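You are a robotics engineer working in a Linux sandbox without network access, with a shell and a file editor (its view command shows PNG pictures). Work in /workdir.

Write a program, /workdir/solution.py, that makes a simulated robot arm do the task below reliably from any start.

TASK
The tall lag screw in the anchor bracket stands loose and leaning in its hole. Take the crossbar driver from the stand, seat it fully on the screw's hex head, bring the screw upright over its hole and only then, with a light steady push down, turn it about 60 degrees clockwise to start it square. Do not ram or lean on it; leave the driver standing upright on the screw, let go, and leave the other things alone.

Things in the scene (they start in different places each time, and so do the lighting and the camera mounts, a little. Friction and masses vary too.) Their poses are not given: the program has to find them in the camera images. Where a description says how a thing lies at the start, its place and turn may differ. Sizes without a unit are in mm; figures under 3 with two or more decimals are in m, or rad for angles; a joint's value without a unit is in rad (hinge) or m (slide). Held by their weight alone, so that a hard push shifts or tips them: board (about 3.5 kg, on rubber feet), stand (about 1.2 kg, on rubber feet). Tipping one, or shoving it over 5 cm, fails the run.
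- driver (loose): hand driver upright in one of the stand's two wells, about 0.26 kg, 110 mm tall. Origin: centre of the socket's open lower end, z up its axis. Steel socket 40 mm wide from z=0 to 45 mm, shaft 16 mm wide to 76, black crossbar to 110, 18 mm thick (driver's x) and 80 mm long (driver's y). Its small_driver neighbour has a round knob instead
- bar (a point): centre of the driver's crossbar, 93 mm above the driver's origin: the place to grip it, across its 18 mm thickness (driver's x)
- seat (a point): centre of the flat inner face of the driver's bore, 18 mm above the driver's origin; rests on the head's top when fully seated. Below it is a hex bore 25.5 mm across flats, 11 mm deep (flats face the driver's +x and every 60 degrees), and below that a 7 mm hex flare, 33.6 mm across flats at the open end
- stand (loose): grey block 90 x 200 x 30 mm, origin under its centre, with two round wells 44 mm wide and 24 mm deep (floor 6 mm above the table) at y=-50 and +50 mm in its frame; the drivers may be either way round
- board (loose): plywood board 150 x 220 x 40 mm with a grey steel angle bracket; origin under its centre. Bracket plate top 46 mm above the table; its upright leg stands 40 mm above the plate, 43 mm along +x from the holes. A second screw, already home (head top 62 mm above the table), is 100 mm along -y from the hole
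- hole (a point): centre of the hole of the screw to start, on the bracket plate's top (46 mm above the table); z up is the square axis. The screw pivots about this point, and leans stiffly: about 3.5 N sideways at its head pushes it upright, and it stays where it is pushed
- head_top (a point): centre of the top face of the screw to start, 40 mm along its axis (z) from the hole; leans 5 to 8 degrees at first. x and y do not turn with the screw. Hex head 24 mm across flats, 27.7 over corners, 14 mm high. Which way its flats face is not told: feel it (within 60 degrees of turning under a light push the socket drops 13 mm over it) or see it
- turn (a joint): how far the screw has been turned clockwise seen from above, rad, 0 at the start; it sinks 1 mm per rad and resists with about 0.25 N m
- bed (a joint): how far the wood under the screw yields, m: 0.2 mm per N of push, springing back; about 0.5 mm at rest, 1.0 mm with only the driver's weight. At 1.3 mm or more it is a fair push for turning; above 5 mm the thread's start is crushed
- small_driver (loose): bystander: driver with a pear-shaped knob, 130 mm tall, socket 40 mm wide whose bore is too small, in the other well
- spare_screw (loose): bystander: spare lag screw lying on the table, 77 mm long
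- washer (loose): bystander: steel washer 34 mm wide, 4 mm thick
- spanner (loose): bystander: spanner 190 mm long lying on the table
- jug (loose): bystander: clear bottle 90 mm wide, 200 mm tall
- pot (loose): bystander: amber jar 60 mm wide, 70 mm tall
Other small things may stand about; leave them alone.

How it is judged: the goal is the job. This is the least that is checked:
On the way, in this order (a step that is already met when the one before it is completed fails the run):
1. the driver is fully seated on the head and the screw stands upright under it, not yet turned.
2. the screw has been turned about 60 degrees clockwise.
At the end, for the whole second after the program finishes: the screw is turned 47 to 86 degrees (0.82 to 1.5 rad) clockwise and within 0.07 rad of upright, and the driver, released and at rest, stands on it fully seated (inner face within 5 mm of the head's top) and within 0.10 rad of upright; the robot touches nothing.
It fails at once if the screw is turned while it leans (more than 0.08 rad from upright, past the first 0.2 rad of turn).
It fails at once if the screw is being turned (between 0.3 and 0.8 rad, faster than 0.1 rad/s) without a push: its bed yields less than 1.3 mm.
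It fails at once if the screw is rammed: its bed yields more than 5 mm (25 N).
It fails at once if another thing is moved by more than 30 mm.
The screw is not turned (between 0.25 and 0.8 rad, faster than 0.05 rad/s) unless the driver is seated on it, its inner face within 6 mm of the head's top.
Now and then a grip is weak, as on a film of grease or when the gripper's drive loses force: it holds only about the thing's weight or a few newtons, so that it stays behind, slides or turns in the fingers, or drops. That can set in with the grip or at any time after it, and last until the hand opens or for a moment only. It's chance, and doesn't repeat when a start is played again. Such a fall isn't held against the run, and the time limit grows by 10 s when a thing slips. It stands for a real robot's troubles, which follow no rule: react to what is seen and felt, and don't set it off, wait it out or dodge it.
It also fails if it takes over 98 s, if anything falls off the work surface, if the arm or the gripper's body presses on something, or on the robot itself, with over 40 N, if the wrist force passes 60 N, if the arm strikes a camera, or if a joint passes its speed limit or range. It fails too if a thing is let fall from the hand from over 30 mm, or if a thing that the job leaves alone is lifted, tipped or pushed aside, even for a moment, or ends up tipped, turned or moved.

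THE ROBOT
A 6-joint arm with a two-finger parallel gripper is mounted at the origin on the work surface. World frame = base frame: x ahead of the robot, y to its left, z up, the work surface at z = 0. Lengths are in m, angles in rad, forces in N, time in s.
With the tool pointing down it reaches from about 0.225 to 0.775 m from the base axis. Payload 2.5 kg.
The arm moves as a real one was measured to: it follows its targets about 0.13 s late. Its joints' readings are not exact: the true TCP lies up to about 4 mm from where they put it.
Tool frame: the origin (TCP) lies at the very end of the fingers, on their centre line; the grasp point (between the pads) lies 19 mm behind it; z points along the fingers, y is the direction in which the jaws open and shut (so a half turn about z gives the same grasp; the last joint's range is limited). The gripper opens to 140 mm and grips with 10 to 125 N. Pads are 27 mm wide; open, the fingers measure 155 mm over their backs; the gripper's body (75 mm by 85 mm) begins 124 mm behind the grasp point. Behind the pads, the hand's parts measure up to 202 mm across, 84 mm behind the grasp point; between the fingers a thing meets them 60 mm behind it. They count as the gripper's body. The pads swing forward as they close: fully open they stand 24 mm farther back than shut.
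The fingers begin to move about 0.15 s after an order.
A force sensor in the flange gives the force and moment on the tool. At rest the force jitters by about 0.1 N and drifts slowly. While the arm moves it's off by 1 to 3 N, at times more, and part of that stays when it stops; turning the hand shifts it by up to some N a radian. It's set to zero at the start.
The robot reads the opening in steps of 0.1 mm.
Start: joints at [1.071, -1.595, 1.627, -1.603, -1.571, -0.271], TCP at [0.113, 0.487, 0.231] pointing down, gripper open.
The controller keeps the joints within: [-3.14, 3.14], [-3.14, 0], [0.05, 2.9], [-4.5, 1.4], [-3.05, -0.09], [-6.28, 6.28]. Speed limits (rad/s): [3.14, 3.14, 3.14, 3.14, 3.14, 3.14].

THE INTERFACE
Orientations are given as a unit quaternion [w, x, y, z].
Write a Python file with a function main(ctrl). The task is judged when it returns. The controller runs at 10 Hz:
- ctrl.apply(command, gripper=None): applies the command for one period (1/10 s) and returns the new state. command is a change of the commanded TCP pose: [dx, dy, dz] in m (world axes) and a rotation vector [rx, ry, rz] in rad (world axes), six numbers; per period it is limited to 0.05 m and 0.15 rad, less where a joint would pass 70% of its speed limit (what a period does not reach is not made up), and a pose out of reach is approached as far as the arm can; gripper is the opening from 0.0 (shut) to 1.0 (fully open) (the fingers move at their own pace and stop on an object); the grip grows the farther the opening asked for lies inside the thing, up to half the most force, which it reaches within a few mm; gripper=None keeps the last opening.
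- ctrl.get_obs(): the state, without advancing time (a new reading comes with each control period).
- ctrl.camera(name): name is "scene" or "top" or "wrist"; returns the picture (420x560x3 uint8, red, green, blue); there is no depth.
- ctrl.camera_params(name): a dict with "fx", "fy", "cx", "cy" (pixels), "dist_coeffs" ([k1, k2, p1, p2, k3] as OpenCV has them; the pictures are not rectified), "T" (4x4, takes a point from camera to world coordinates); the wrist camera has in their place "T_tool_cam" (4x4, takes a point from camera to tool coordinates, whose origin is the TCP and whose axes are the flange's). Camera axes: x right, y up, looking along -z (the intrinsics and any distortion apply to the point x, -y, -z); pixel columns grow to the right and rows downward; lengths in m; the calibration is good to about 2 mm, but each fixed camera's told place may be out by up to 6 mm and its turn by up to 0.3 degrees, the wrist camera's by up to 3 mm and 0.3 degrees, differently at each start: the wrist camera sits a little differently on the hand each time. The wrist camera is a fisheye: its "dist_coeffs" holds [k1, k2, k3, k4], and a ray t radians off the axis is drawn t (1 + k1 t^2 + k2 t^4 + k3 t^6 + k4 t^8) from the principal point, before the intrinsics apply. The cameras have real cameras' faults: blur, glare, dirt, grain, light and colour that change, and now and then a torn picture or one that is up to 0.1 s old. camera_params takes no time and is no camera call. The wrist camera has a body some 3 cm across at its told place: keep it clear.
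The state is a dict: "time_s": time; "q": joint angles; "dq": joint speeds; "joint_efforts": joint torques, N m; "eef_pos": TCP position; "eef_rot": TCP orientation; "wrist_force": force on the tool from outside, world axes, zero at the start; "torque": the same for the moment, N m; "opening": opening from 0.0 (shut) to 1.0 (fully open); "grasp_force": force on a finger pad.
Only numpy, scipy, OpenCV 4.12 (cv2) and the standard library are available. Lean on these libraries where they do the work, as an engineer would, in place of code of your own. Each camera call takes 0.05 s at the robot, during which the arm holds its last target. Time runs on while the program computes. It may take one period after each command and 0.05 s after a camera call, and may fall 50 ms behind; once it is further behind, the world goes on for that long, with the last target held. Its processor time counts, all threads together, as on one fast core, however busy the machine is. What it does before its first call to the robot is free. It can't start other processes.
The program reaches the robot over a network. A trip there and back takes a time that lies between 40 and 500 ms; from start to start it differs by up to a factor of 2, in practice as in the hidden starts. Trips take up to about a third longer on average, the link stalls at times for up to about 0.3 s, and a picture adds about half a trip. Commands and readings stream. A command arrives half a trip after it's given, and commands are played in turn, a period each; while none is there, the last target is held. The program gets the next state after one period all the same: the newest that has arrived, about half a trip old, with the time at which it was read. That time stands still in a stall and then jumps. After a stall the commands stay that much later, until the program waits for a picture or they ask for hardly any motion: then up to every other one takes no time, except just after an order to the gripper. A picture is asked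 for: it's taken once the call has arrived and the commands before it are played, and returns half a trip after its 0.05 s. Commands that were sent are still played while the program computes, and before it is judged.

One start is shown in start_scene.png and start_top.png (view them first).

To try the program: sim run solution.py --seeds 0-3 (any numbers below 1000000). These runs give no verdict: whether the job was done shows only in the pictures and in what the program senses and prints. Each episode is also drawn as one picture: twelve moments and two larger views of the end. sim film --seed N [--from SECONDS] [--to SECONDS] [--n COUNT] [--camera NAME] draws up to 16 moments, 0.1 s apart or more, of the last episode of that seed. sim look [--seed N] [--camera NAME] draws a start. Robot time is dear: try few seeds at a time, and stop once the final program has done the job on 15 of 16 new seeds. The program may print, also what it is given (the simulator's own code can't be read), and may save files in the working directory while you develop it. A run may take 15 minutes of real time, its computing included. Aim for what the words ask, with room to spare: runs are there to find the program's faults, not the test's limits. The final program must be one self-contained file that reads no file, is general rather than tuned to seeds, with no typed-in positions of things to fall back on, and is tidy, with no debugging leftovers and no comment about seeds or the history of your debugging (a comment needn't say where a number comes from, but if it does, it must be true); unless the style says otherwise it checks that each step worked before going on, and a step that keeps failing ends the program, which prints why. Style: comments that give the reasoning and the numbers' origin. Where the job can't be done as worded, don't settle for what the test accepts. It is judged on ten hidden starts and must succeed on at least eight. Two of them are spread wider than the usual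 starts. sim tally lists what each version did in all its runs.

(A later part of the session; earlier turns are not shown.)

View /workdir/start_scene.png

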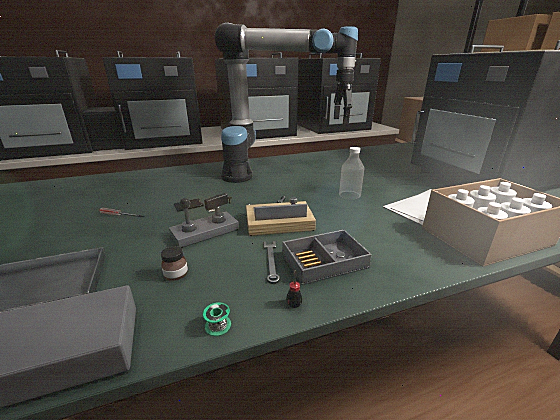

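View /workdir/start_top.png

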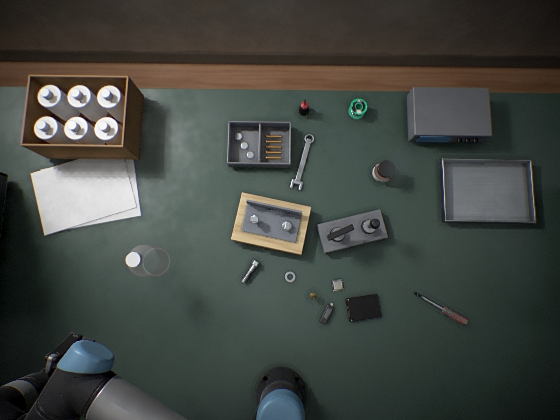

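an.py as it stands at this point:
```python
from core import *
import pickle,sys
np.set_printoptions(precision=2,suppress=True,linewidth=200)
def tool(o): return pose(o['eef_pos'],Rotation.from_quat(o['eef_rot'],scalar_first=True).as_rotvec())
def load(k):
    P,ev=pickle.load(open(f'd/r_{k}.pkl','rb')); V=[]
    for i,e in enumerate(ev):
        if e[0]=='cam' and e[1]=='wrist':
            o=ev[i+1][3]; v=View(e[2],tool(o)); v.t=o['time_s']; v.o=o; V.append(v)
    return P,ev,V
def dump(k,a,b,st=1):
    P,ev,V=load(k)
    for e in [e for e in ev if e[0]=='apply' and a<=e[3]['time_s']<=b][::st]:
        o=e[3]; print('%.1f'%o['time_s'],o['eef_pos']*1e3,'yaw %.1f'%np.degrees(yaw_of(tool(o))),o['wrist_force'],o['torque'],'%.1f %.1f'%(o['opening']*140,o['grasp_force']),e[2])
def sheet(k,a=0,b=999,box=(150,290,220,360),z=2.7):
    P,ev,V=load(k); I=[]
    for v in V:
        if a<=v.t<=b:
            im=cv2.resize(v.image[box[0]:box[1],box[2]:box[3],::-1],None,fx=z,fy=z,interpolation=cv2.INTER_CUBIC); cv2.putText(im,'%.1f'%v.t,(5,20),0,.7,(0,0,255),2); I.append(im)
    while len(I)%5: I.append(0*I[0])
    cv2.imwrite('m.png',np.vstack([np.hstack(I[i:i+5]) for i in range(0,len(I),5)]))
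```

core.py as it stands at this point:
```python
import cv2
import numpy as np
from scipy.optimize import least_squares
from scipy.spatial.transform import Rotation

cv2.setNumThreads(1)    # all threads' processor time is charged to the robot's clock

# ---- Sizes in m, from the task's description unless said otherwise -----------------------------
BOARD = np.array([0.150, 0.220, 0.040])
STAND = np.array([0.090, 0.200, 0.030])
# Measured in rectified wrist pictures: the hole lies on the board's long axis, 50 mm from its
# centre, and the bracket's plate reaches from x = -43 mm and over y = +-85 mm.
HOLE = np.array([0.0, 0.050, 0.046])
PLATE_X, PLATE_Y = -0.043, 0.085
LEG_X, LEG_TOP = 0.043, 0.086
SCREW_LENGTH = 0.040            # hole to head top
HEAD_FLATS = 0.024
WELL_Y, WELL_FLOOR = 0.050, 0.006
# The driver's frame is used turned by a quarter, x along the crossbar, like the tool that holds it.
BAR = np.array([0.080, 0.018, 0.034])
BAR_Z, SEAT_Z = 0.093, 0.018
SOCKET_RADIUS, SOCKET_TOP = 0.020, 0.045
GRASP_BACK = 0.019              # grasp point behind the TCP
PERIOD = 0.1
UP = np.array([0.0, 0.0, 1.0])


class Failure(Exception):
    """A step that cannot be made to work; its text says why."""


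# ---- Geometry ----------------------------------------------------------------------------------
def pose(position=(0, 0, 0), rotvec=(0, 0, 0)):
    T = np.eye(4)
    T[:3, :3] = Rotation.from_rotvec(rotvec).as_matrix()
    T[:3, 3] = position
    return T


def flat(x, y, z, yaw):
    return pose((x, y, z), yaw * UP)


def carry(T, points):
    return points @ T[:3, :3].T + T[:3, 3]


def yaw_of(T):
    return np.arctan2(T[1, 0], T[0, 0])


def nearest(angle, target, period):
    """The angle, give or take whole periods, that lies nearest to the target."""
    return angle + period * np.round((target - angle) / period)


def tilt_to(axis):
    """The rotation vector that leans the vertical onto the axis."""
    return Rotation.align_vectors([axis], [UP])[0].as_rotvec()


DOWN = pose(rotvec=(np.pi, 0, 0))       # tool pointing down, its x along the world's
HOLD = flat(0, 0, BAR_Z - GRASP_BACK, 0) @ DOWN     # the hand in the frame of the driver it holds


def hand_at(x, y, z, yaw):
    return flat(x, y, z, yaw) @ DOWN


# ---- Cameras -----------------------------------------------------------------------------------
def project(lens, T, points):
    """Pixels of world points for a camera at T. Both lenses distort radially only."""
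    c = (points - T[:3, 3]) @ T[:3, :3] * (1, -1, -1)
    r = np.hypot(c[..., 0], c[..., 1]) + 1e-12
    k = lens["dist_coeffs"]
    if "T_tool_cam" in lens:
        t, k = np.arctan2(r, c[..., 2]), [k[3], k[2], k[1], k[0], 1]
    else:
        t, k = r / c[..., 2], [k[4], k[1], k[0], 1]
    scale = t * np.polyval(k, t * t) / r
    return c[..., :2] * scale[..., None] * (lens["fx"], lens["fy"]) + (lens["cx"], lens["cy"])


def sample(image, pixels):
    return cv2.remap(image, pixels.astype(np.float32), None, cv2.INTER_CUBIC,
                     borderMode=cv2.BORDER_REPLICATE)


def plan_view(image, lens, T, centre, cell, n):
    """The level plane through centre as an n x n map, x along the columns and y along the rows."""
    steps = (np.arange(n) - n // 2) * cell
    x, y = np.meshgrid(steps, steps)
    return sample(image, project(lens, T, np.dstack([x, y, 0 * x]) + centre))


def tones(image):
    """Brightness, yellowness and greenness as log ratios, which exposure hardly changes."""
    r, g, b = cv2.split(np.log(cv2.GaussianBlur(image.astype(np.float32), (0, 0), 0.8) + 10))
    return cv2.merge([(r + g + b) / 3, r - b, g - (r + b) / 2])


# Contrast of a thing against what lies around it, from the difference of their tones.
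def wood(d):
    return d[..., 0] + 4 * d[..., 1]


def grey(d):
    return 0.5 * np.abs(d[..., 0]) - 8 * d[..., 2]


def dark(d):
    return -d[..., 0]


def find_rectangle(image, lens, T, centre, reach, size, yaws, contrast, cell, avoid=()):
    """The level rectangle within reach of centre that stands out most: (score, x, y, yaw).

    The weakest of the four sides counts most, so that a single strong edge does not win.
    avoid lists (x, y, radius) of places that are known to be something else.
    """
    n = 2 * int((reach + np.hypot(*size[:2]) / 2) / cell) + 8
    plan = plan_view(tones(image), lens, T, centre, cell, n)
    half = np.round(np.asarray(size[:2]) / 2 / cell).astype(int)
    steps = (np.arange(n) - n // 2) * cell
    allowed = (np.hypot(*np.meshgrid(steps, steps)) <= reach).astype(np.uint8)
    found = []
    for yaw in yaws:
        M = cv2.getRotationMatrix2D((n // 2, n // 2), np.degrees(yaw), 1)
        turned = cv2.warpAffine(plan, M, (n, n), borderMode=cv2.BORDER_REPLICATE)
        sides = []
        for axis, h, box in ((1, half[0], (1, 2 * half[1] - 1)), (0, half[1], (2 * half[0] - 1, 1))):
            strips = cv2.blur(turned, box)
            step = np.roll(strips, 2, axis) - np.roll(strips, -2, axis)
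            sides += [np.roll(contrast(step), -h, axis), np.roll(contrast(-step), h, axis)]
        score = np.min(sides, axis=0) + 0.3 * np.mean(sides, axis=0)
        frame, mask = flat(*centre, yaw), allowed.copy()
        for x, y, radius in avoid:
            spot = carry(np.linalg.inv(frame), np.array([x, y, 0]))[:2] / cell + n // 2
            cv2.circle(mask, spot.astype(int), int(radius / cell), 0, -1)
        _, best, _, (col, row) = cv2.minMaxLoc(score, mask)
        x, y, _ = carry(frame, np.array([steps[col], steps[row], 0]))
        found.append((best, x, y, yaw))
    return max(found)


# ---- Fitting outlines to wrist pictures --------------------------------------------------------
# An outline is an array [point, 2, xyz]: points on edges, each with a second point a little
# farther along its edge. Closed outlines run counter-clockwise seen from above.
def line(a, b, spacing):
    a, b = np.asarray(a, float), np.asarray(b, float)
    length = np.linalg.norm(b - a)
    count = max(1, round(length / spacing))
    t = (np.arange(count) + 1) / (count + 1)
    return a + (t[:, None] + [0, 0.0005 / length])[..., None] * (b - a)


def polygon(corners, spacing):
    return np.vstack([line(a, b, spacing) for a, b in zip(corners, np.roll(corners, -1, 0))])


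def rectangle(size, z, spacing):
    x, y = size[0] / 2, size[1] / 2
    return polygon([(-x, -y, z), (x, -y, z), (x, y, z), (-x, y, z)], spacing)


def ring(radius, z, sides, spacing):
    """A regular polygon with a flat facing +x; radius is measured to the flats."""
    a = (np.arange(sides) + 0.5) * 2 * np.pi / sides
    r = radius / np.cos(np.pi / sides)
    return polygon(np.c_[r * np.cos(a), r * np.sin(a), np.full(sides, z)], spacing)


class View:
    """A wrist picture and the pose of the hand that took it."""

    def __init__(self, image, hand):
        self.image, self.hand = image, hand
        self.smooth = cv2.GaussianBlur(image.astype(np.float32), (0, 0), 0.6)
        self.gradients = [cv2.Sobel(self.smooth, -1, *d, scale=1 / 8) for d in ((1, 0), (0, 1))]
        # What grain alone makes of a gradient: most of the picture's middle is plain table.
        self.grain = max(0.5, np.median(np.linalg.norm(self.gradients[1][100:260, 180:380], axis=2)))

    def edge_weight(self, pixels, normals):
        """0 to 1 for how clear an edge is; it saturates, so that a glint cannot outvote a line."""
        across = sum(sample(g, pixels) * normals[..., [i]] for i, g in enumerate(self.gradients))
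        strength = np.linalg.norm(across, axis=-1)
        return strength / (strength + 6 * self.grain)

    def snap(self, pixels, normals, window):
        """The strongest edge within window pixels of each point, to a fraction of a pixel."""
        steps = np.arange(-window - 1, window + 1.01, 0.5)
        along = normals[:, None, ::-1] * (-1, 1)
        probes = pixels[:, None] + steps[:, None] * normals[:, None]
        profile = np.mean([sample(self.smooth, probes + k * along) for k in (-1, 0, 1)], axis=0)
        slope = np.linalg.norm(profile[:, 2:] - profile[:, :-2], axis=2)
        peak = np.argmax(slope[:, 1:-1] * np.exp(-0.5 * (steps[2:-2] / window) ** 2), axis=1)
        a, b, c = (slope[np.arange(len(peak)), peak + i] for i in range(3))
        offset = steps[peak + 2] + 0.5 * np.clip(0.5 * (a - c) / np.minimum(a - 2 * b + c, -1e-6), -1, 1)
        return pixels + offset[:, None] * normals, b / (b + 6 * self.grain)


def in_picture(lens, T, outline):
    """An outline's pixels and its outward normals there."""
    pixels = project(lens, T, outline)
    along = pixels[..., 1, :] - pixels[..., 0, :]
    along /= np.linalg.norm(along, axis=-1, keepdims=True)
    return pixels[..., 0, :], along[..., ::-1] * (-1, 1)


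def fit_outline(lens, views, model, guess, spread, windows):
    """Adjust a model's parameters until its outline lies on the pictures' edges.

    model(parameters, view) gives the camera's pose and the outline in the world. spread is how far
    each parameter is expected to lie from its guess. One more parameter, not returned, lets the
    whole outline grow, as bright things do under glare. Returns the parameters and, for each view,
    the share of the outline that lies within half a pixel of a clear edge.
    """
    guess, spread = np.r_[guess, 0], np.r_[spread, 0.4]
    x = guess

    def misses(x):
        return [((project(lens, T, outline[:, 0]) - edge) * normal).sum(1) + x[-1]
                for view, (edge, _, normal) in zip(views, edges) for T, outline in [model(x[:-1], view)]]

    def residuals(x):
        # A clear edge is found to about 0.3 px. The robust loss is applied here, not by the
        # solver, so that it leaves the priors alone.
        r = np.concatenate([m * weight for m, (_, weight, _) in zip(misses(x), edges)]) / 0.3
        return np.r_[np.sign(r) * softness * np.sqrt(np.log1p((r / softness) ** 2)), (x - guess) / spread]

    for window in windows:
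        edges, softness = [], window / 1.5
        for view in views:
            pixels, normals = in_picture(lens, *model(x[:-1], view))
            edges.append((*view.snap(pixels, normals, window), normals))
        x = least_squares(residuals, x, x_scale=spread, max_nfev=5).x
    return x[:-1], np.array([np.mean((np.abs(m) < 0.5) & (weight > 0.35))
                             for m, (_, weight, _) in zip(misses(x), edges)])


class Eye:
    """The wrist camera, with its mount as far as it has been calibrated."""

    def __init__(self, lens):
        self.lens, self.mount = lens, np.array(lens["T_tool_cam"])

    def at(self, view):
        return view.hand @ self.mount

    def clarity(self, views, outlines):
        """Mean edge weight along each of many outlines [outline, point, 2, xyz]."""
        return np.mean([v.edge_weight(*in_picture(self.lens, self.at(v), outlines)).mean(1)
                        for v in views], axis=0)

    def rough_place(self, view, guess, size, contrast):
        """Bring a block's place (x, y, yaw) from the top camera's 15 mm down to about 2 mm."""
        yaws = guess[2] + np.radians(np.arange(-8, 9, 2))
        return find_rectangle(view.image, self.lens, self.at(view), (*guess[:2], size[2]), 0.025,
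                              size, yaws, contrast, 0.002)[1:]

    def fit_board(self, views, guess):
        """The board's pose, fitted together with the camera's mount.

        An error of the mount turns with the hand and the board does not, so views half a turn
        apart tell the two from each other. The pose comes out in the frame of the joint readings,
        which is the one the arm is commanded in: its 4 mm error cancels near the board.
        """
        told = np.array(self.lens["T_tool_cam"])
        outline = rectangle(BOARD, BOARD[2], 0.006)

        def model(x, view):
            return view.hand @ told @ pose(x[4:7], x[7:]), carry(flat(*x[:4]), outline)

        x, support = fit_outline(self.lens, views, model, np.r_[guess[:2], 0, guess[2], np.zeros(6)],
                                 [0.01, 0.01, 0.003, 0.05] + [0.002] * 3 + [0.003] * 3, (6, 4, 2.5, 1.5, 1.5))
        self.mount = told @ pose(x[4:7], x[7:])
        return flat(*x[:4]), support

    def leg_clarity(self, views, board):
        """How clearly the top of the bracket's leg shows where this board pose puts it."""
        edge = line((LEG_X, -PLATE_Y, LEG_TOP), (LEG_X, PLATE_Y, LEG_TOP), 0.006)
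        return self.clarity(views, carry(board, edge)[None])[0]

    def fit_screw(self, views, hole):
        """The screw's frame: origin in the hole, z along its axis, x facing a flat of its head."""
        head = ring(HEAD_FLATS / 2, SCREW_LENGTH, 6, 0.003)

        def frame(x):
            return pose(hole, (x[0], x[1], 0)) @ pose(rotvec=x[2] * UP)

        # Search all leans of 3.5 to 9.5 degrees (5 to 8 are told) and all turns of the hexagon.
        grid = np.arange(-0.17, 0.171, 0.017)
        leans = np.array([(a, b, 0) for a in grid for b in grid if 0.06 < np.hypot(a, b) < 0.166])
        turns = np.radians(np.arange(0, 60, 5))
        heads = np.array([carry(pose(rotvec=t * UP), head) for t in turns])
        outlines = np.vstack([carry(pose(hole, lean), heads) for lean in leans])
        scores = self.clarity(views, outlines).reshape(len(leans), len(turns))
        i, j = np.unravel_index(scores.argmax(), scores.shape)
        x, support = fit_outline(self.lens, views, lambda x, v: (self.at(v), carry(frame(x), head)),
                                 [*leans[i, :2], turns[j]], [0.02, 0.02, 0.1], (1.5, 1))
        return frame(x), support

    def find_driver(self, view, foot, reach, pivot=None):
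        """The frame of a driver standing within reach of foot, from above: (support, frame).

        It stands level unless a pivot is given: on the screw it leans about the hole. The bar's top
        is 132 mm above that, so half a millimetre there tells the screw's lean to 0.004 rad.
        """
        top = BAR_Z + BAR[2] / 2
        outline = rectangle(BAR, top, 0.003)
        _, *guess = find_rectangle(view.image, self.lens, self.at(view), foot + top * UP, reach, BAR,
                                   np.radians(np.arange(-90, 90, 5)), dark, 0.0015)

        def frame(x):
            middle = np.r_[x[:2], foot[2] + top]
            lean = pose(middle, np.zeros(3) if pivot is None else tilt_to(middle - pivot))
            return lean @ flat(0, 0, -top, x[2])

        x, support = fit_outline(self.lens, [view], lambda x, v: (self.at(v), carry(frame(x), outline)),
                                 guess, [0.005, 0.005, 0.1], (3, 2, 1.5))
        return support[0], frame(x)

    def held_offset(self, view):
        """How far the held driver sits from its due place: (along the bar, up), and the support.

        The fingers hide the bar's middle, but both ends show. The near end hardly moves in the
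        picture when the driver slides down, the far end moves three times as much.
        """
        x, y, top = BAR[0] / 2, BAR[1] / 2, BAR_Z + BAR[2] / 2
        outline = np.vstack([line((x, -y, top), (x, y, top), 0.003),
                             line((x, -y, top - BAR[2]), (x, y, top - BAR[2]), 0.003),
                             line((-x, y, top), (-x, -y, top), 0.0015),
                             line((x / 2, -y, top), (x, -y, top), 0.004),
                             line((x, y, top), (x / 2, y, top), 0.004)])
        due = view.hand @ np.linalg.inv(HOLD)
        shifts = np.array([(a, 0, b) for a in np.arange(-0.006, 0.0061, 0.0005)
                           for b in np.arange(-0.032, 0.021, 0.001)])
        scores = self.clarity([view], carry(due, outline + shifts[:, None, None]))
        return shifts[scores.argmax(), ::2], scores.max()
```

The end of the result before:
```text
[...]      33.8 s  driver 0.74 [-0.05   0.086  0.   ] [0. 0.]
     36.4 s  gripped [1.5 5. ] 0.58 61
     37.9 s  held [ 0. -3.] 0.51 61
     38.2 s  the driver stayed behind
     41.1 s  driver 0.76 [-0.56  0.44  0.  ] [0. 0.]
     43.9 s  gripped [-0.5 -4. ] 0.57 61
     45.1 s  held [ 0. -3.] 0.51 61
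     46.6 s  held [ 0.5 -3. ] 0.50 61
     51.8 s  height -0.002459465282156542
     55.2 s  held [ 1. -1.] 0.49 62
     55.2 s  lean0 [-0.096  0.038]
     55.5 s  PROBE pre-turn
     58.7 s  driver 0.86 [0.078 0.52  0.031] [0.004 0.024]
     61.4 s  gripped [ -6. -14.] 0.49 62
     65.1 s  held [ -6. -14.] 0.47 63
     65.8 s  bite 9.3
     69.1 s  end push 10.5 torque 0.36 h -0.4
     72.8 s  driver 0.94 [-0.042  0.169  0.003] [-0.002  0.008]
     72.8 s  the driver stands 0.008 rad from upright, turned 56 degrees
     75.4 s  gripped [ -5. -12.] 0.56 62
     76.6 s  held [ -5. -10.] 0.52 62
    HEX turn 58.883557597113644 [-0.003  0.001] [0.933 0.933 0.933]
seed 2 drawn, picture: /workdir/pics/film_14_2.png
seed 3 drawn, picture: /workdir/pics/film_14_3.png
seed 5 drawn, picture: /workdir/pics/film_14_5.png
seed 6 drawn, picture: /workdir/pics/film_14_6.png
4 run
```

```bash
cd /workdir; cat > t4.py <<'E'
from an import *
I=[]
for k in ('24098d9e','23a13af1','23bca16f','237301a1','235d2f9e','23bbb9b1'):
    P,ev,V=load(k)
    for v in [v for v in V if v.o['opening']<.2][:10 if k in('24098d9e','237301a1') else 5]:
        im=cv2.resize(v.image[195:275,270:312,::-1],None,fx=4.5,fy=4.5,interpolation=cv2.INTER_CUBIC); im=(255*(im/255.)**.7).astype(np.uint8); cv2.putText(im,k[:4]+' %.1f'%v.t,(5,20),0,.6,(0,0,255),2); I.append(im)
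while len(I)%10: I.append(0*I[0])
cv2.imwrite('m.png',np.vstack([np.hstack(I[i:i+10]) for i in range(0,len(I),10)]))
dump('24098d9e',29.5,31.5); print(); dump('24098d9e',35,38.5); print(); dump('24098d9e',48,51); print();dump('23bca16f',54,75,6)
print([e[3]['q'] for e in load('23bca16f')[1] if e[0]=='apply'][-1])
E
python3 t4.py
```

View /workdir/m.png

```text
29.6 [477.67  27.38 158.58] yaw 31.8 [-0.35 -0.88  0.85] [ 0.01 -0.03 -0.03] 50.0 0.0 None
29.7 [477.8  27.5 147.4] yaw 31.8 [-1.55 -1.35  1.29] [-0.   -0.01 -0.02] 50.0 0.0 None
29.8 [477.7   27.57 134.82] yaw 31.8 [-1.33 -1.15 -0.21] [ 0.   -0.01 -0.02] 50.0 0.0 None
29.9 [477.52  27.61 126.07] yaw 31.8 [-1.67 -2.11 -0.3 ] [ 0.   -0.03 -0.03] 50.0 0.0 None
30.0 [477.52  27.62 122.3 ] yaw 31.8 [-1.1  -2.12 -0.04] [-0.01 -0.01 -0.02] 50.0 0.0 None
30.1 [477.58  27.56 120.74] yaw 31.8 [-0.51 -1.35  0.16] [ 0.   -0.02 -0.03] 50.0 0.0 None
30.2 [477.61  27.61 120.46] yaw 31.8 [-0.76 -1.07  0.55] [ 0.01 -0.02 -0.02] 50.0 0.0 None
30.3 [477.63  27.58 120.41] yaw 31.8 [-0.76 -1.25  0.53] [ 0.01 -0.01 -0.04] 50.0 0.0 None
30.4 [477.61  27.61 120.39] yaw 31.8 [-0.73 -1.01  0.36] [-0.01 -0.01 -0.01] 50.0 0.0 None
30.5 [477.64  27.64 120.39] yaw 31.8 [-0.64 -1.1   0.56] [-0.   -0.03 -0.03] 50.0 0.0 0.0
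30.6 [477.61  27.55 120.39] yaw 31.8 [-0.59 -1.18  0.54] [ 0.01 -0.01 -0.02] 50.0 0.0 None
30.6 [477.65  27.6  120.4 ] yaw 31.8 [-1.03 -1.07  0.34] [-0.   -0.02 -0.02] 45.9 0.0 None
30.6 [477.65  27.6  120.4 ] yaw 31.8 [-1.03 -1.07  0.34] [-0.   -0.02 -0.02] 45.9 0.0 None
30.6 [477.65  27.6  120.4 ] yaw 31.8 [-1.03 -1.07  0.34] [-0.   -0.02 -0.02] 45.9 0.0 None
31.0 [477.78  27.53 120.61] yaw 31.8 [-1.13 -0.94  3.25] [-0.04  0.15 -0.02] 16.2 61.6 0.3138714285714286
31.1 [477.77  27.51 120.62] yaw 31.8 [-1.15 -1.05  3.11] [-0.05  0.14 -0.03] 16.2 61.6 0.3210142857142857
31.2 [477.78  27.55 120.63] yaw 31.8 [-1.   -1.12  3.23] [-0.04  0.14 -0.02] 16.2 61.6 0.32815714285714287
31.3 [477.77  27.54 120.58] yaw 31.8 [-0.85 -1.19  3.3 ] [-0.04  0.14 -0.03] 16.2 61.6 0.3353
31.4 [477.65  27.58 120.43] yaw 31.8 [-0.22 -0.9   0.24] [ 0.01 -0.01 -0.01] 34.4 0.0 0.34244285714285716
31.5 [477.61  27.58 120.37] yaw 31.8 [-0.3  -0.88  0.11] [ 0.01 -0.02 -0.01] 44.9 0.0 0.3495857142857143

35.0 [477.98  27.26 137.52] yaw 31.7 [-1.43 -1.01 -1.16] [ 0.01 -0.   -0.02] 50.0 0.0 None
35.1 [477.76  27.36 127.2 ] yaw 31.7 [-0.93 -0.65 -2.07] [ 0.   -0.01 -0.01] 50.0 0.0 None
35.2 [477.75  27.32 122.53] yaw 31.7 [ 0.07 -1.58  0.15] [ 0.   -0.01 -0.01] 50.0 0.0 None
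35.3 [477.79  27.35 120.76] yaw 31.7 [ 0.07 -0.96  0.08] [-0.   -0.01  0.  ] 50.0 0.0 None
35.4 [477.81  27.33 120.45] yaw 31.7 [-0.28 -1.48  0.02] [ 0.01 -0.01 -0.  ] 50.0 0.0 None
35.5 [477.86  27.33 120.4 ] yaw 31.7 [-0.27 -1.57  0.18] [ 0.02 -0.01 -0.01] 50.0 0.0 None
35.6 [477.89  27.3  120.42] yaw 31.7 [-0.04 -1.56 -0.16] [ 0.01 -0.02 -0.01] 50.0 0.0 None
35.7 [477.87  27.31 120.39] yaw 31.7 [-0.13 -1.7  -0.1 ] [ 0.01 -0.01 -0.  ] 50.0 0.0 None
35.8 [477.89  27.32 120.42] yaw 31.7 [-0.21 -1.52 -0.01] [ 0.01 -0.01 -0.  ] 50.0 0.0 0.0
35.9 [477.89  27.31 120.39] yaw 31.7 [-0.11 -1.39 -0.12] [ 0.01 -0.01 -0.01] 50.0 0.0 None
36.0 [477.86  27.34 120.37] yaw 31.7 [-0.1  -1.38 -0.06] [ 0.02 -0.03 -0.01] 42.1 0.0 None
36.1 [477.91  27.33 120.44] yaw 31.7 [-0.05 -1.98  8.1 ] [-0.24  0.02 -0.02] 16.3 58.4 None
36.2 [478.03  27.24 120.62] yaw 31.7 [-1.35 -1.48  2.64] [-0.05  0.11 -0.02] 16.2 61.6 None
36.3 [478.03  27.3  120.6 ] yaw 31.7 [-1.2  -0.9   2.88] [ 0.08  0.12 -0.02] 16.2 61.8 None
36.4 [477.92  27.33 120.48] yaw 31.7 [-1.45 -1.15  0.68] [ 0.06 -0.02 -0.04] 17.7 13.1 None
36.7 [477.92  27.31 120.44] yaw 31.7 [-1.59 -1.33  0.96] [ 0.07 -0.01 -0.04] 17.7 12.2 None
36.8 [477.93  27.35 120.45] yaw 31.7 [-1.46 -1.09  1.02] [ 0.07  0.   -0.03] 17.7 12.2 None
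36.9 [477.78  27.35 120.67] yaw 31.7 [-1.22 -1.74 -1.32] [-0.   -0.05 -0.02] 17.7 11.9 None
37.0 [477.73  27.33 122.56] yaw 31.7 [-0.7  -0.81 -1.25] [-0.02 -0.04 -0.02] 17.7 11.3 None
37.1 [477.78  27.34 126.99] yaw 31.7 [ 0.16 -0.06 -1.24] [ 0.02 -0.   -0.01] 17.7 10.0 None
37.2 [477.87  27.31 130.92] yaw 31.7 [-1.33 -0.93 -1.81] [ 0.08  0.04 -0.02] 17.7 9.1 None
37.3 [477.88  27.31 133.5 ] yaw 31.7 [-0.82 -0.38 -0.9 ] [ 0.08  0.02 -0.01] 17.6 11.8 None
37.4 [477.84  27.33 134.08] yaw 31.7 [-1.06 -0.22 -1.17] [ 0.05  0.   -0.01] 17.4 11.8 None
37.5 [477.83  27.32 134.28] yaw 31.7 [-0.7  -0.32 -1.14] [ 0.04 -0.01 -0.02] 17.4 11.8 None
37.9 [477.81  27.36 134.34] yaw 31.7 [-0.85 -0.54 -1.15] [ 0.02 -0.03 -0.02] 17.4 11.8 None
38.0 [477.83  27.35 134.32] yaw 31.7 [-0.81 -0.53 -1.08] [ 0.03 -0.02 -0.02] 17.4 11.8 None
38.1 [477.8   27.36 134.28] yaw 31.7 [-0.75 -0.52 -1.01] [ 0.03 -0.03 -0.02] 17.4 11.8 None
38.2 [477.79  27.34 134.28] yaw 31.7 [-0.84 -0.91 -1.15] [ 0.02 -0.01 -0.02] 17.4 11.8 None
38.3 [477.82  27.35 134.32] yaw 31.7 [-0.66 -0.52 -1.02] [ 0.03 -0.02 -0.02] 17.4 11.8 0.11030000000000001
38.4 [477.82  27.35 134.33] yaw 31.7 [-0.73 -0.6  -1.02] [ 0.03 -0.02 -0.02] 17.4 11.8 0.11744285714285714

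48.0 [477.08  27.88 128.09] yaw 31.8 [-0.59 -1.78 -2.97] [ 0.02 -0.02 -0.02] 16.2 60.9 None
48.1 [477.02  27.86 121.16] yaw 31.8 [-0.52 -1.69 -3.68] [ 0.01 -0.02 -0.01] 16.2 60.9 None
48.2 [477.43  27.77 120.68] yaw 31.8 [-1.01 -1.65 -1.51] [-0.02  0.12 -0.02] 16.2 61.2 None
48.3 [477.32  27.84 123.2 ] yaw 31.8 [-0.7  -1.05 -1.37] [ 0.01 -0.04 -0.03] 16.2 60.9 None
48.4 [477.21  27.84 121.25] yaw 31.8 [-0.26 -1.2  -2.7 ] [ 0.01 -0.   -0.01] 16.2 60.9 None
48.5 [477.38  27.8  120.55] yaw 31.8 [-2.03 -1.24  5.3 ] [ 0.1   0.58 -0.03] 16.3 61.8 None
48.6 [477.24  27.83 120.95] yaw 31.8 [-0.53 -1.3  -2.39] [-0.01 -0.05 -0.01] 16.2 60.9 None
48.7 [477.34  27.84 120.61] yaw 31.8 [-1.52 -0.74  3.34] [ 0.19  0.45 -0.02] 16.2 61.7 None
48.8 [477.33  27.83 120.56] yaw 31.8 [-1.94 -0.79  4.28] [ 0.2   0.53 -0.02] 16.2 61.7 None
48.9 [477.47  27.78 120.44] yaw 31.8 [-2.92 -0.16  8.94] [ 0.23  0.91 -0.02] 16.3 62.3 None
49.0 [477.43  27.78 120.55] yaw 31.8 [-2.23 -0.53  4.7 ] [ 0.12  0.55 -0.02] 16.3 61.8 None
49.1 [477.31  27.82 120.64] yaw 31.8 [-1.09 -0.48  0.73] [ 0.05  0.22 -0.02] 16.2 61.4 None
49.2 [477.25  27.77 120.79] yaw 31.8 [-0.66 -1.09 -2.65] [-0.01 -0.07 -0.  ] 16.2 61.0 None
49.3 [477.27  27.82 120.58] yaw 31.8 [-1.31 -0.7   1.76] [ 0.14  0.24 -0.  ] 16.2 61.5 None
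49.4 [477.47  27.78 120.45] yaw 31.8 [-2.85 -0.29  8.9 ] [ 0.31  0.97 -0.02] 16.3 62.3 None
49.5 [477.59  27.78 120.38] yaw 31.8 [-3.49 -0.55 10.7 ] [ 0.31  1.16 -0.02] 16.3 62.6 None
49.6 [477.44  27.77 120.53] yaw 31.8 [-2.03 -0.52  4.52] [ 0.16  0.65 -0.02] 16.3 61.8 None
49.7 [477.23  27.81 120.78] yaw 31.8 [-0.24 -0.87 -3.3 ] [-0.01 -0.05 -0.02] 16.2 61.0 None
49.8 [477.18  27.86 120.82] yaw 31.8 [-0.65 -0.34 -3.48] [ 0.01 -0.03 -0.01] 16.2 61.0 None
49.9 [477.32  27.82 120.61] yaw 31.8 [-1.8  -0.25  3.61] [ 0.19  0.54 -0.01] 16.3 61.8 None
50.0 [477.53  27.77 120.39] yaw 31.8 [-3.63 -0.74 11.21] [ 0.32  1.17 -0.02] 16.3 62.6 None
50.1 [477.62  27.73 120.44] yaw 31.8 [-3.56 -0.25  9.83] [ 0.25  1.06 -0.02] 16.3 62.6 None
50.2 [477.4   27.78 120.57] yaw 31.8 [-1.47 -0.87  2.82] [ 0.08  0.44 -0.01] 16.2 61.6 None
50.3 [477.24  27.8  120.82] yaw 31.8 [-0.94 -0.5  -2.7 ] [-0.   -0.05 -0.01] 16.2 61.0 None
50.4 [477.15  27.85 120.81] yaw 31.8 [-0.76 -0.56 -2.13] [-0.01 -0.03  0.01] 16.2 61.0 None
50.5 [477.32  27.81 120.49] yaw 31.8 [-2.65 -0.09  6.68] [ 0.22  0.76 -0.01] 16.3 62.0 None
50.6 [477.6   27.73 120.47] yaw 31.8 [-3.58 -0.05 11.73] [ 0.31  1.19 -0.02] 16.3 62.6 None
50.7 [477.59  27.75 120.44] yaw 31.8 [-2.84 -0.63  9.23] [ 0.21  1.01 -0.02] 16.3 62.4 None
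50.8 [477.35  27.78 120.71] yaw 31.8 [-0.66 -0.89 -0.82] [-0.    0.1  -0.02] 16.2 61.2 None
50.9 [477.19  27.8  120.89] yaw 31.8 [-0.25 -0.65 -2.96] [-0.   -0.01 -0.01] 16.2 60.9 None

54.0 [492.63 327.11 233.61] yaw 167.4 [-0.48 -2.19 -2.46] [-0.06  0.03 -0.07] 16.2 61.8 None
54.6 [499.43 232.29 233.81] yaw 167.4 [-0.32 -2.57 -4.25] [-0.07  0.05 -0.09] 16.2 61.8 None
55.2 [514.51  16.15 233.84] yaw 167.4 [-0.38 -0.19 -3.99] [-0.19  0.06 -0.1 ] 16.2 61.8 None
55.8 [ 527.23 -182.27  233.8 ] yaw 167.3 [-1.09 -3.3  -2.27] [-0.24  0.02 -0.07] 16.2 61.8 None
56.4 [ 531.26 -249.32  233.67] yaw 167.4 [-0.84 -2.68 -1.76] [-0.23  0.02 -0.06] 16.2 61.8 None
57.0 [ 531.4  -249.65  232.25] yaw 167.4 [-0.69 -2.3  -2.28] [-0.19  0.02 -0.06] 16.2 61.8 None
57.6 [ 531.45 -249.71  176.84] yaw 167.4 [-0.84 -3.22 -1.83] [-0.24  0.02 -0.07] 16.2 61.8 None
58.2 [ 531.26 -249.55   98.91] yaw 167.4 [-2.52 -3.02 -2.01] [-0.23  0.06 -0.11] 16.2 61.8 None
58.8 [ 531.14 -249.51   84.31] yaw 167.4 [-1.65 -3.52 -2.04] [-0.25  0.05 -0.1 ] 16.2 61.8 None
59.4 [ 531.26 -249.58   82.73] yaw 167.4 [-0.86 -3.48 -2.15] [-0.24  0.03 -0.1 ] 16.2 61.8 None
60.0 [ 531.33 -249.57   80.78] yaw 167.4 [-1.92 -1.69  1.24] [ 0.    0.25 -0.1 ] 16.2 62.1 None
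60.6 [ 531.28 -249.56   80.93] yaw 167.4 [-1.91 -2.63 -1.65] [-0.15  0.15 -0.1 ] 16.2 61.8 0.10848571428571428
61.2 [ 531.41 -249.67   81.07] yaw 167.4 [-1.69 -2.75  0.9 ] [-0.2   0.07 -0.11] 18.6 0.0 0.35714285714285715
61.8 [ 531.37 -249.66   81.14] yaw 167.4 [-1.82 -2.66  0.65] [-0.21  0.08 -0.09] 50.0 0.0 None
62.4 [ 531.54 -249.78  137.23] yaw 167.4 [-0.68 -2.15 -1.  ] [-0.16  0.04 -0.08] 50.0 0.0 None
63.0 [ 530.66 -245.51  199.84] yaw 166.1 [-0.41 -3.94  0.76] [-0.33  0.06 -0.09] 99.4 0.0 None
63.6 [ 522.44 -200.96  199.98] yaw 153.4 [-0.78 -4.9  -0.62] [-0.25  0.04 -0.06] 140.0 0.0 None
64.2 [ 506.89 -116.47  200.05] yaw 129.2 [-1.34 -3.48 -1.44] [-0.16  0.05 -0.02] 140.0 0.0 None
64.8 [486.77  -7.44 200.03] yaw 98.0 [-0.05 -0.9   0.04] [-0.06 -0.04  0.04] 140.0 0.0 None
65.4 [463.84 115.79 200.  ] yaw 62.7 [ 2.88 -0.16  1.34] [-0.03 -0.11  0.03] 140.0 0.0 None
66.0 [443.91 222.53 199.96] yaw 32.1 [ 1.24 -2.78 -0.46] [-0.08 -0.06  0.02] 140.0 0.0 None
66.6 [439.97 258.08 199.95] yaw 13.9 [ 2.74 -1.4   0.35] [-0.17 -0.17 -0.04] 140.0 0.0 None
67.2 [444.37 236.62 200.04] yaw 9.3 [ 2.02 -1.13 -0.09] [-0.25 -0.16 -0.03] 140.0 0.0 None
67.8 [444.45 236.06 200.07] yaw 9.1 [ 2.56 -1.02  0.24] [-0.21 -0.19 -0.07] 140.0 0.0 None
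68.4 [444.44 236.04 200.07] yaw 9.1 [ 2.49 -0.94  0.27] [-0.21 -0.19 -0.05] 140.0 0.0 None
68.9 [442.97 235.47 200.07] yaw 9.1 [ 2.84 -1.08  1.48] [-0.2  -0.18 -0.06] 140.0 0.0 None
69.6 [438.51 233.61 200.09] yaw 8.9 [ 3.38 -1.13 -0.68] [-0.26 -0.26 -0.09] 140.0 0.0 None
70.2 [438.53 233.62 200.14] yaw 8.9 [ 3.33 -1.23 -0.34] [-0.25 -0.25 -0.08] 140.0 0.0 None
70.8 [438.47 233.59 200.13] yaw 8.9 [ 3.24 -1.12 -0.57] [-0.24 -0.26 -0.09] 140.0 0.0 None
71.4 [438.36 233.39 200.11] yaw 8.9 [ 3.03 -1.28 -0.71] [-0.26 -0.23 -0.04] 140.0 0.0 None
72.0 [438.35 233.42 200.12] yaw 8.9 [ 3.13 -1.14 -0.79] [-0.27 -0.24 -0.06] 140.0 0.0 None
72.6 [438.34 233.43 200.11] yaw 8.9 [ 2.99 -1.3  -0.5 ] [-0.26 -0.25 -0.05] 140.0 0.0 None
[ 0.15 -1.62  1.73 -1.68 -1.48  6.28]
```

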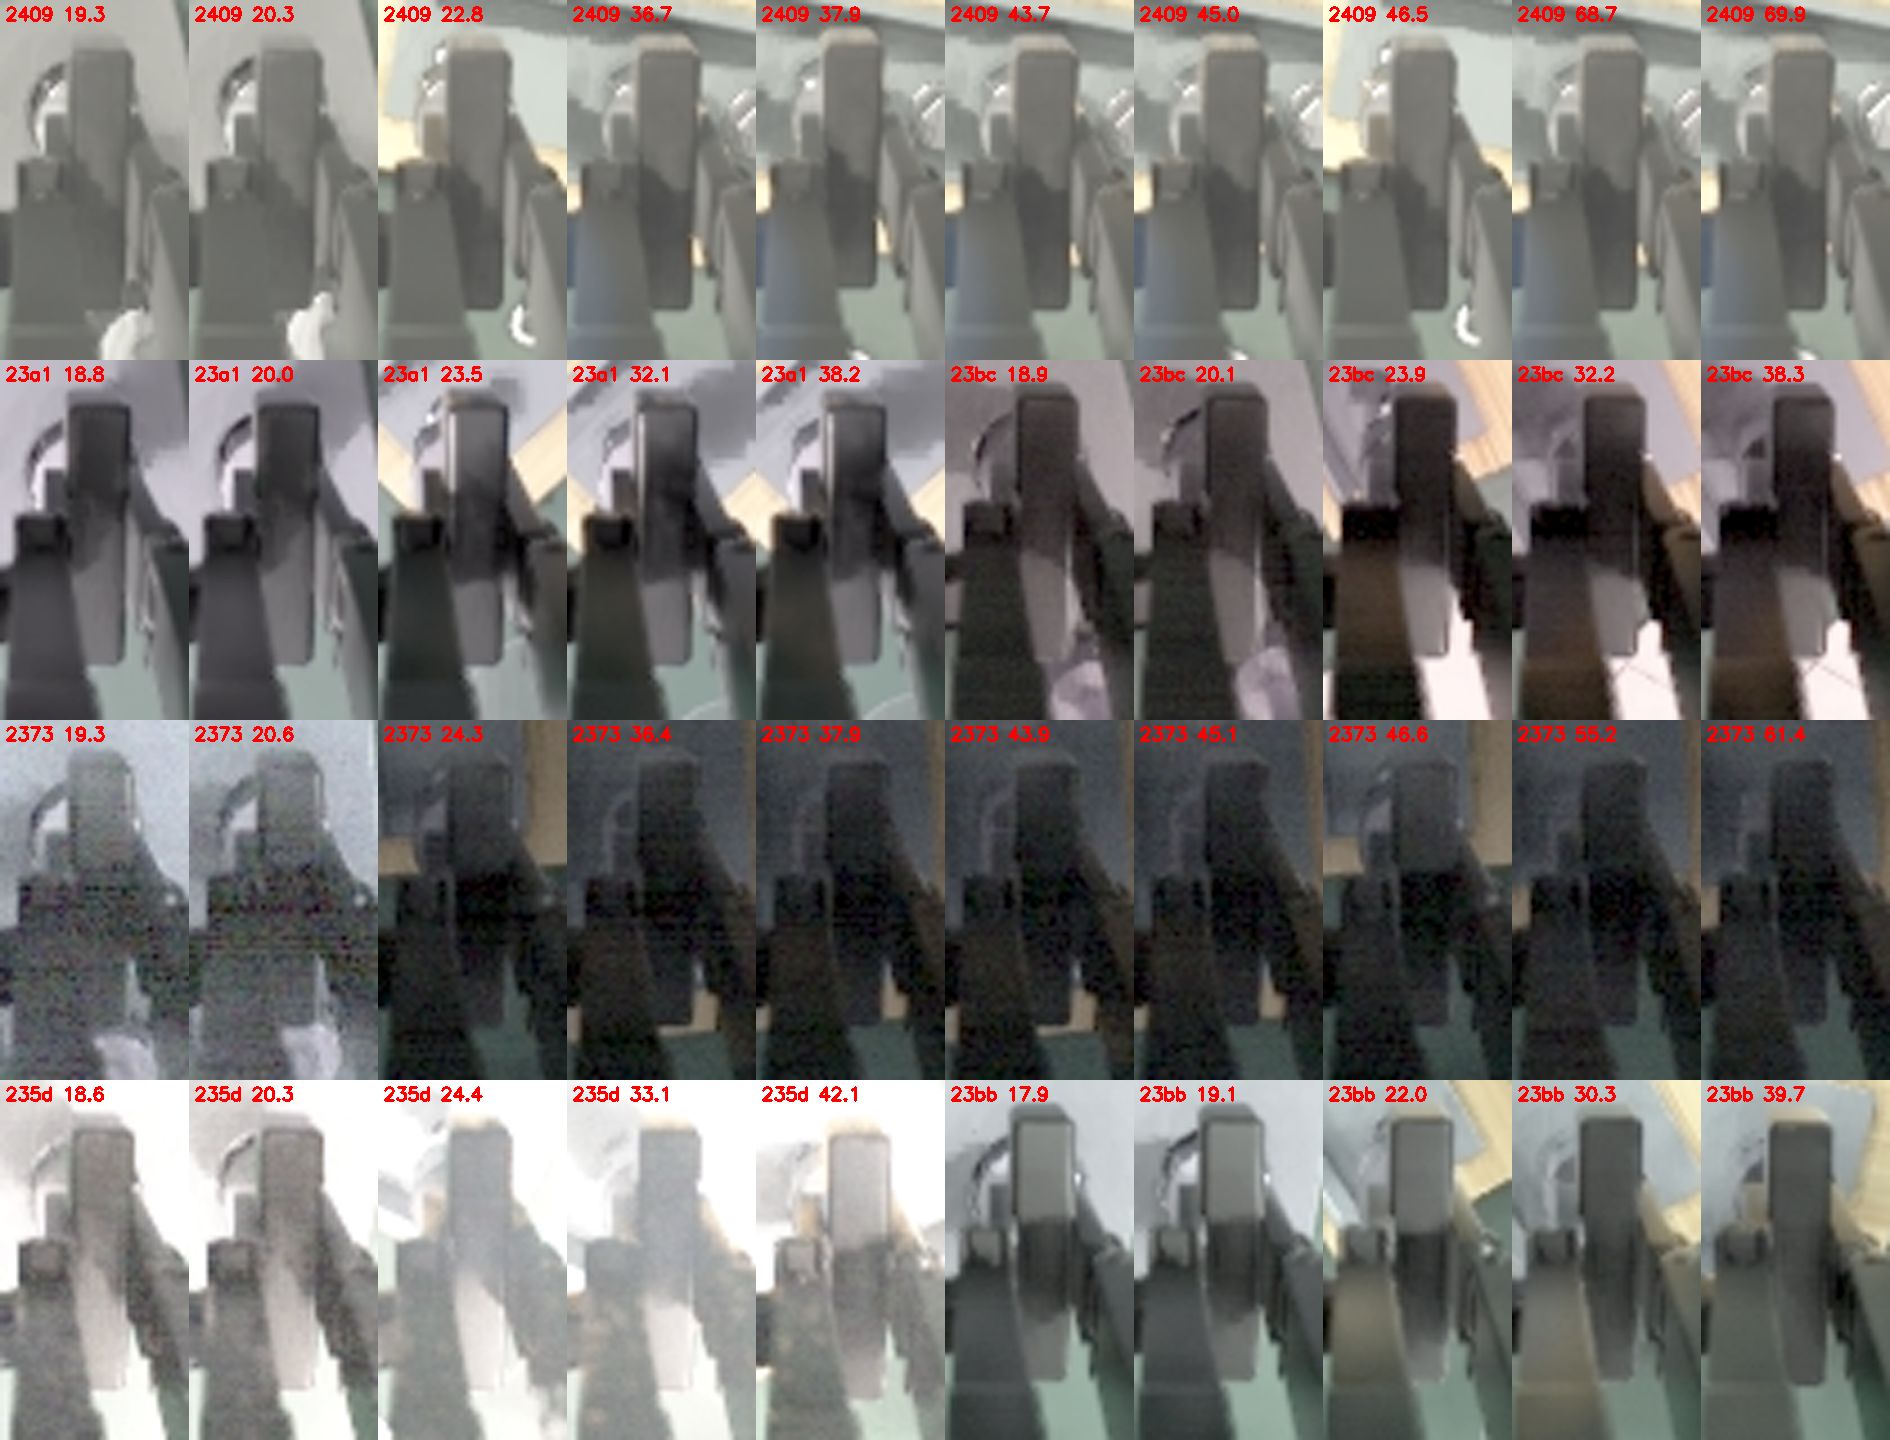

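```bash
cd /workdir; python3 - <<'E'
s=open('core.py').read()
i=s.index("    def held_offset(")
s=s[:i]+'''    def slide(self, view):
        """How far the held driver has slid up (+) or down in the fingers; 0 if not clearly so.

        The bar's far end shows between the fingers and moves a pixel for 3 mm of slide. An edge
        where that end belongs outweighs one elsewhere, which may lie on the table behind it.
        """
        x, y, top = BAR[0] / 2, BAR[1] / 2, BAR_Z + BAR[2] / 2
        far_end = line((-x, 0.8 * y, top), (-x, -0.4 * y, top), 0.0015)     # a finger hides the rest
        slides = np.arange(-0.030, 0.023, 0.001)
        due = view.hand @ np.linalg.inv(HOLD)
        scores = self.clarity([view], carry(due, far_end + slides[:, None, None, None] * UP))
        in_place = scores[np.abs(slides + 0.002) < 0.0035].max()    # its rounded edge reads 2 mm low
        self.dbg = (slides[scores.argmax()] + 0.002, scores.max(), in_place)
        return slides[scores.argmax()] + 0.002 if scores.max() > in_place + 0.25 else 0
'''
open('core.py','w').write(s)
E
cat > t5.py <<'E'
from an import *
import glob
for f in sorted(glob.glob('d/r_*')):
    k=f[4:12]; P,ev,V=load(k)
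    if len(V)<5: continue
    eye=Eye(P['wrist']); 
    import pickle
    top=[e[2] for e in ev if e[0]=='cam' and e[1]=='top'][0]; b=find_rectangle(top,P['top'],P['top']['T'],(.35,0,.04),.55,BOARD,np.radians(np.arange(-90,90,5)),wood,.005)[1:]
    B,s=eye.fit_board(V[:4],eye.rough_place(V[0],b,BOARD,wood)); out=[]
    for v in V:
        if v.o['opening']<.2:
            r=eye.slide(v); out.append('%s%.0f(%.2f/%.2f)'%('*' if r else '',eye.dbg[0]*1e3,*eye.dbg[1:]))
    F=B@flat(0,0,0,np.pi); hh=ring(.012,.062,6,.003)+[0,-.05,0]; 
    print(k,*out); print('    leg %.2f %.2f'%(eye.leg_clarity(V[1:4],B),eye.leg_clarity(V[1:4],F)),'home',eye.clarity(V[1:4],np.array([carry(B,hh),carry(F,hh)])),'tall',eye.fit_screw(V[1:4],carry(B,HOLE))[1].mean().round(2),eye.fit_screw(V[1:4],carry(F,HOLE))[1].mean().round(2))
E
python3 t5.py
```

```text
235d2f9e 13(0.66/0.51) 16(0.61/0.52) 9(0.59/0.45) 11(0.57/0.49) 12(0.63/0.48) 12(0.63/0.44) -7(0.62/0.56) 14(0.59/0.54) 12(0.60/0.48)
    leg 0.81 0.13 home [0.68 0.39] tall 0.66 0.51
237301a1 14(0.52/0.44) 11(0.46/0.43) 0(0.42/0.42) 5(0.62/0.53) -1(0.42/0.42) -1(0.53/0.53) -1(0.41/0.41) -2(0.41/0.41) -1(0.44/0.44) -2(0.42/0.42) -2(0.36/0.36) -1(0.50/0.50) 0(0.38/0.38)
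    leg 0.50 0.30 home [0.66 0.37] tall 0.94 0.48
23a13af1 -1(0.55/0.55) -1(0.54/0.54) 0(0.48/0.48) 0(0.42/0.42) -1(0.39/0.39) -1(0.39/0.39) 11(0.63/0.61) 11(0.64/0.62)
    leg 0.80 0.44 home [0.7  0.55] tall 0.77 0.52
23aa4834 -1(0.62/0.62) -1(0.59/0.59) 1(0.46/0.46) 1(0.40/0.40) 2(0.34/0.34) -1(0.53/0.53)
    leg 0.60 0.56 home [0.81 0.6 ] tall 0.97 0.52
23bbb9b1 7(0.50/0.43) 7(0.50/0.44) 5(0.30/0.26) -2(0.37/0.37) 0(0.41/0.41) 1(0.46/0.46) 2(0.45/0.45) 1(0.43/0.43) 1(0.42/0.42) 1(0.41/0.41) 1(0.42/0.42) 1(0.45/0.45)
    leg 0.58 0.47 home [0.73 0.5 ] tall 0.87 0.56
23bca16f 2(0.53/0.53) 4(0.47/0.47) 2(0.65/0.65) 6(0.67/0.58) 2(0.61/0.61) 7(0.66/0.60) -1(0.56/0.56) -1(0.56/0.56)
    leg 0.64 0.46 home [0.81 0.64] tall 0.91 0.31
24098d9e -1(0.51/0.51) 0(0.55/0.55) 0(0.59/0.59) -1(0.61/0.61) *-14(0.61/0.24) 0(0.57/0.57) 0(0.59/0.59) 0(0.59/0.59) 0(0.57/0.57) 0(0.58/0.58) 0(0.59/0.59)
    leg 0.82 0.46 home [0.75 0.56] tall 0.78 0.46
```

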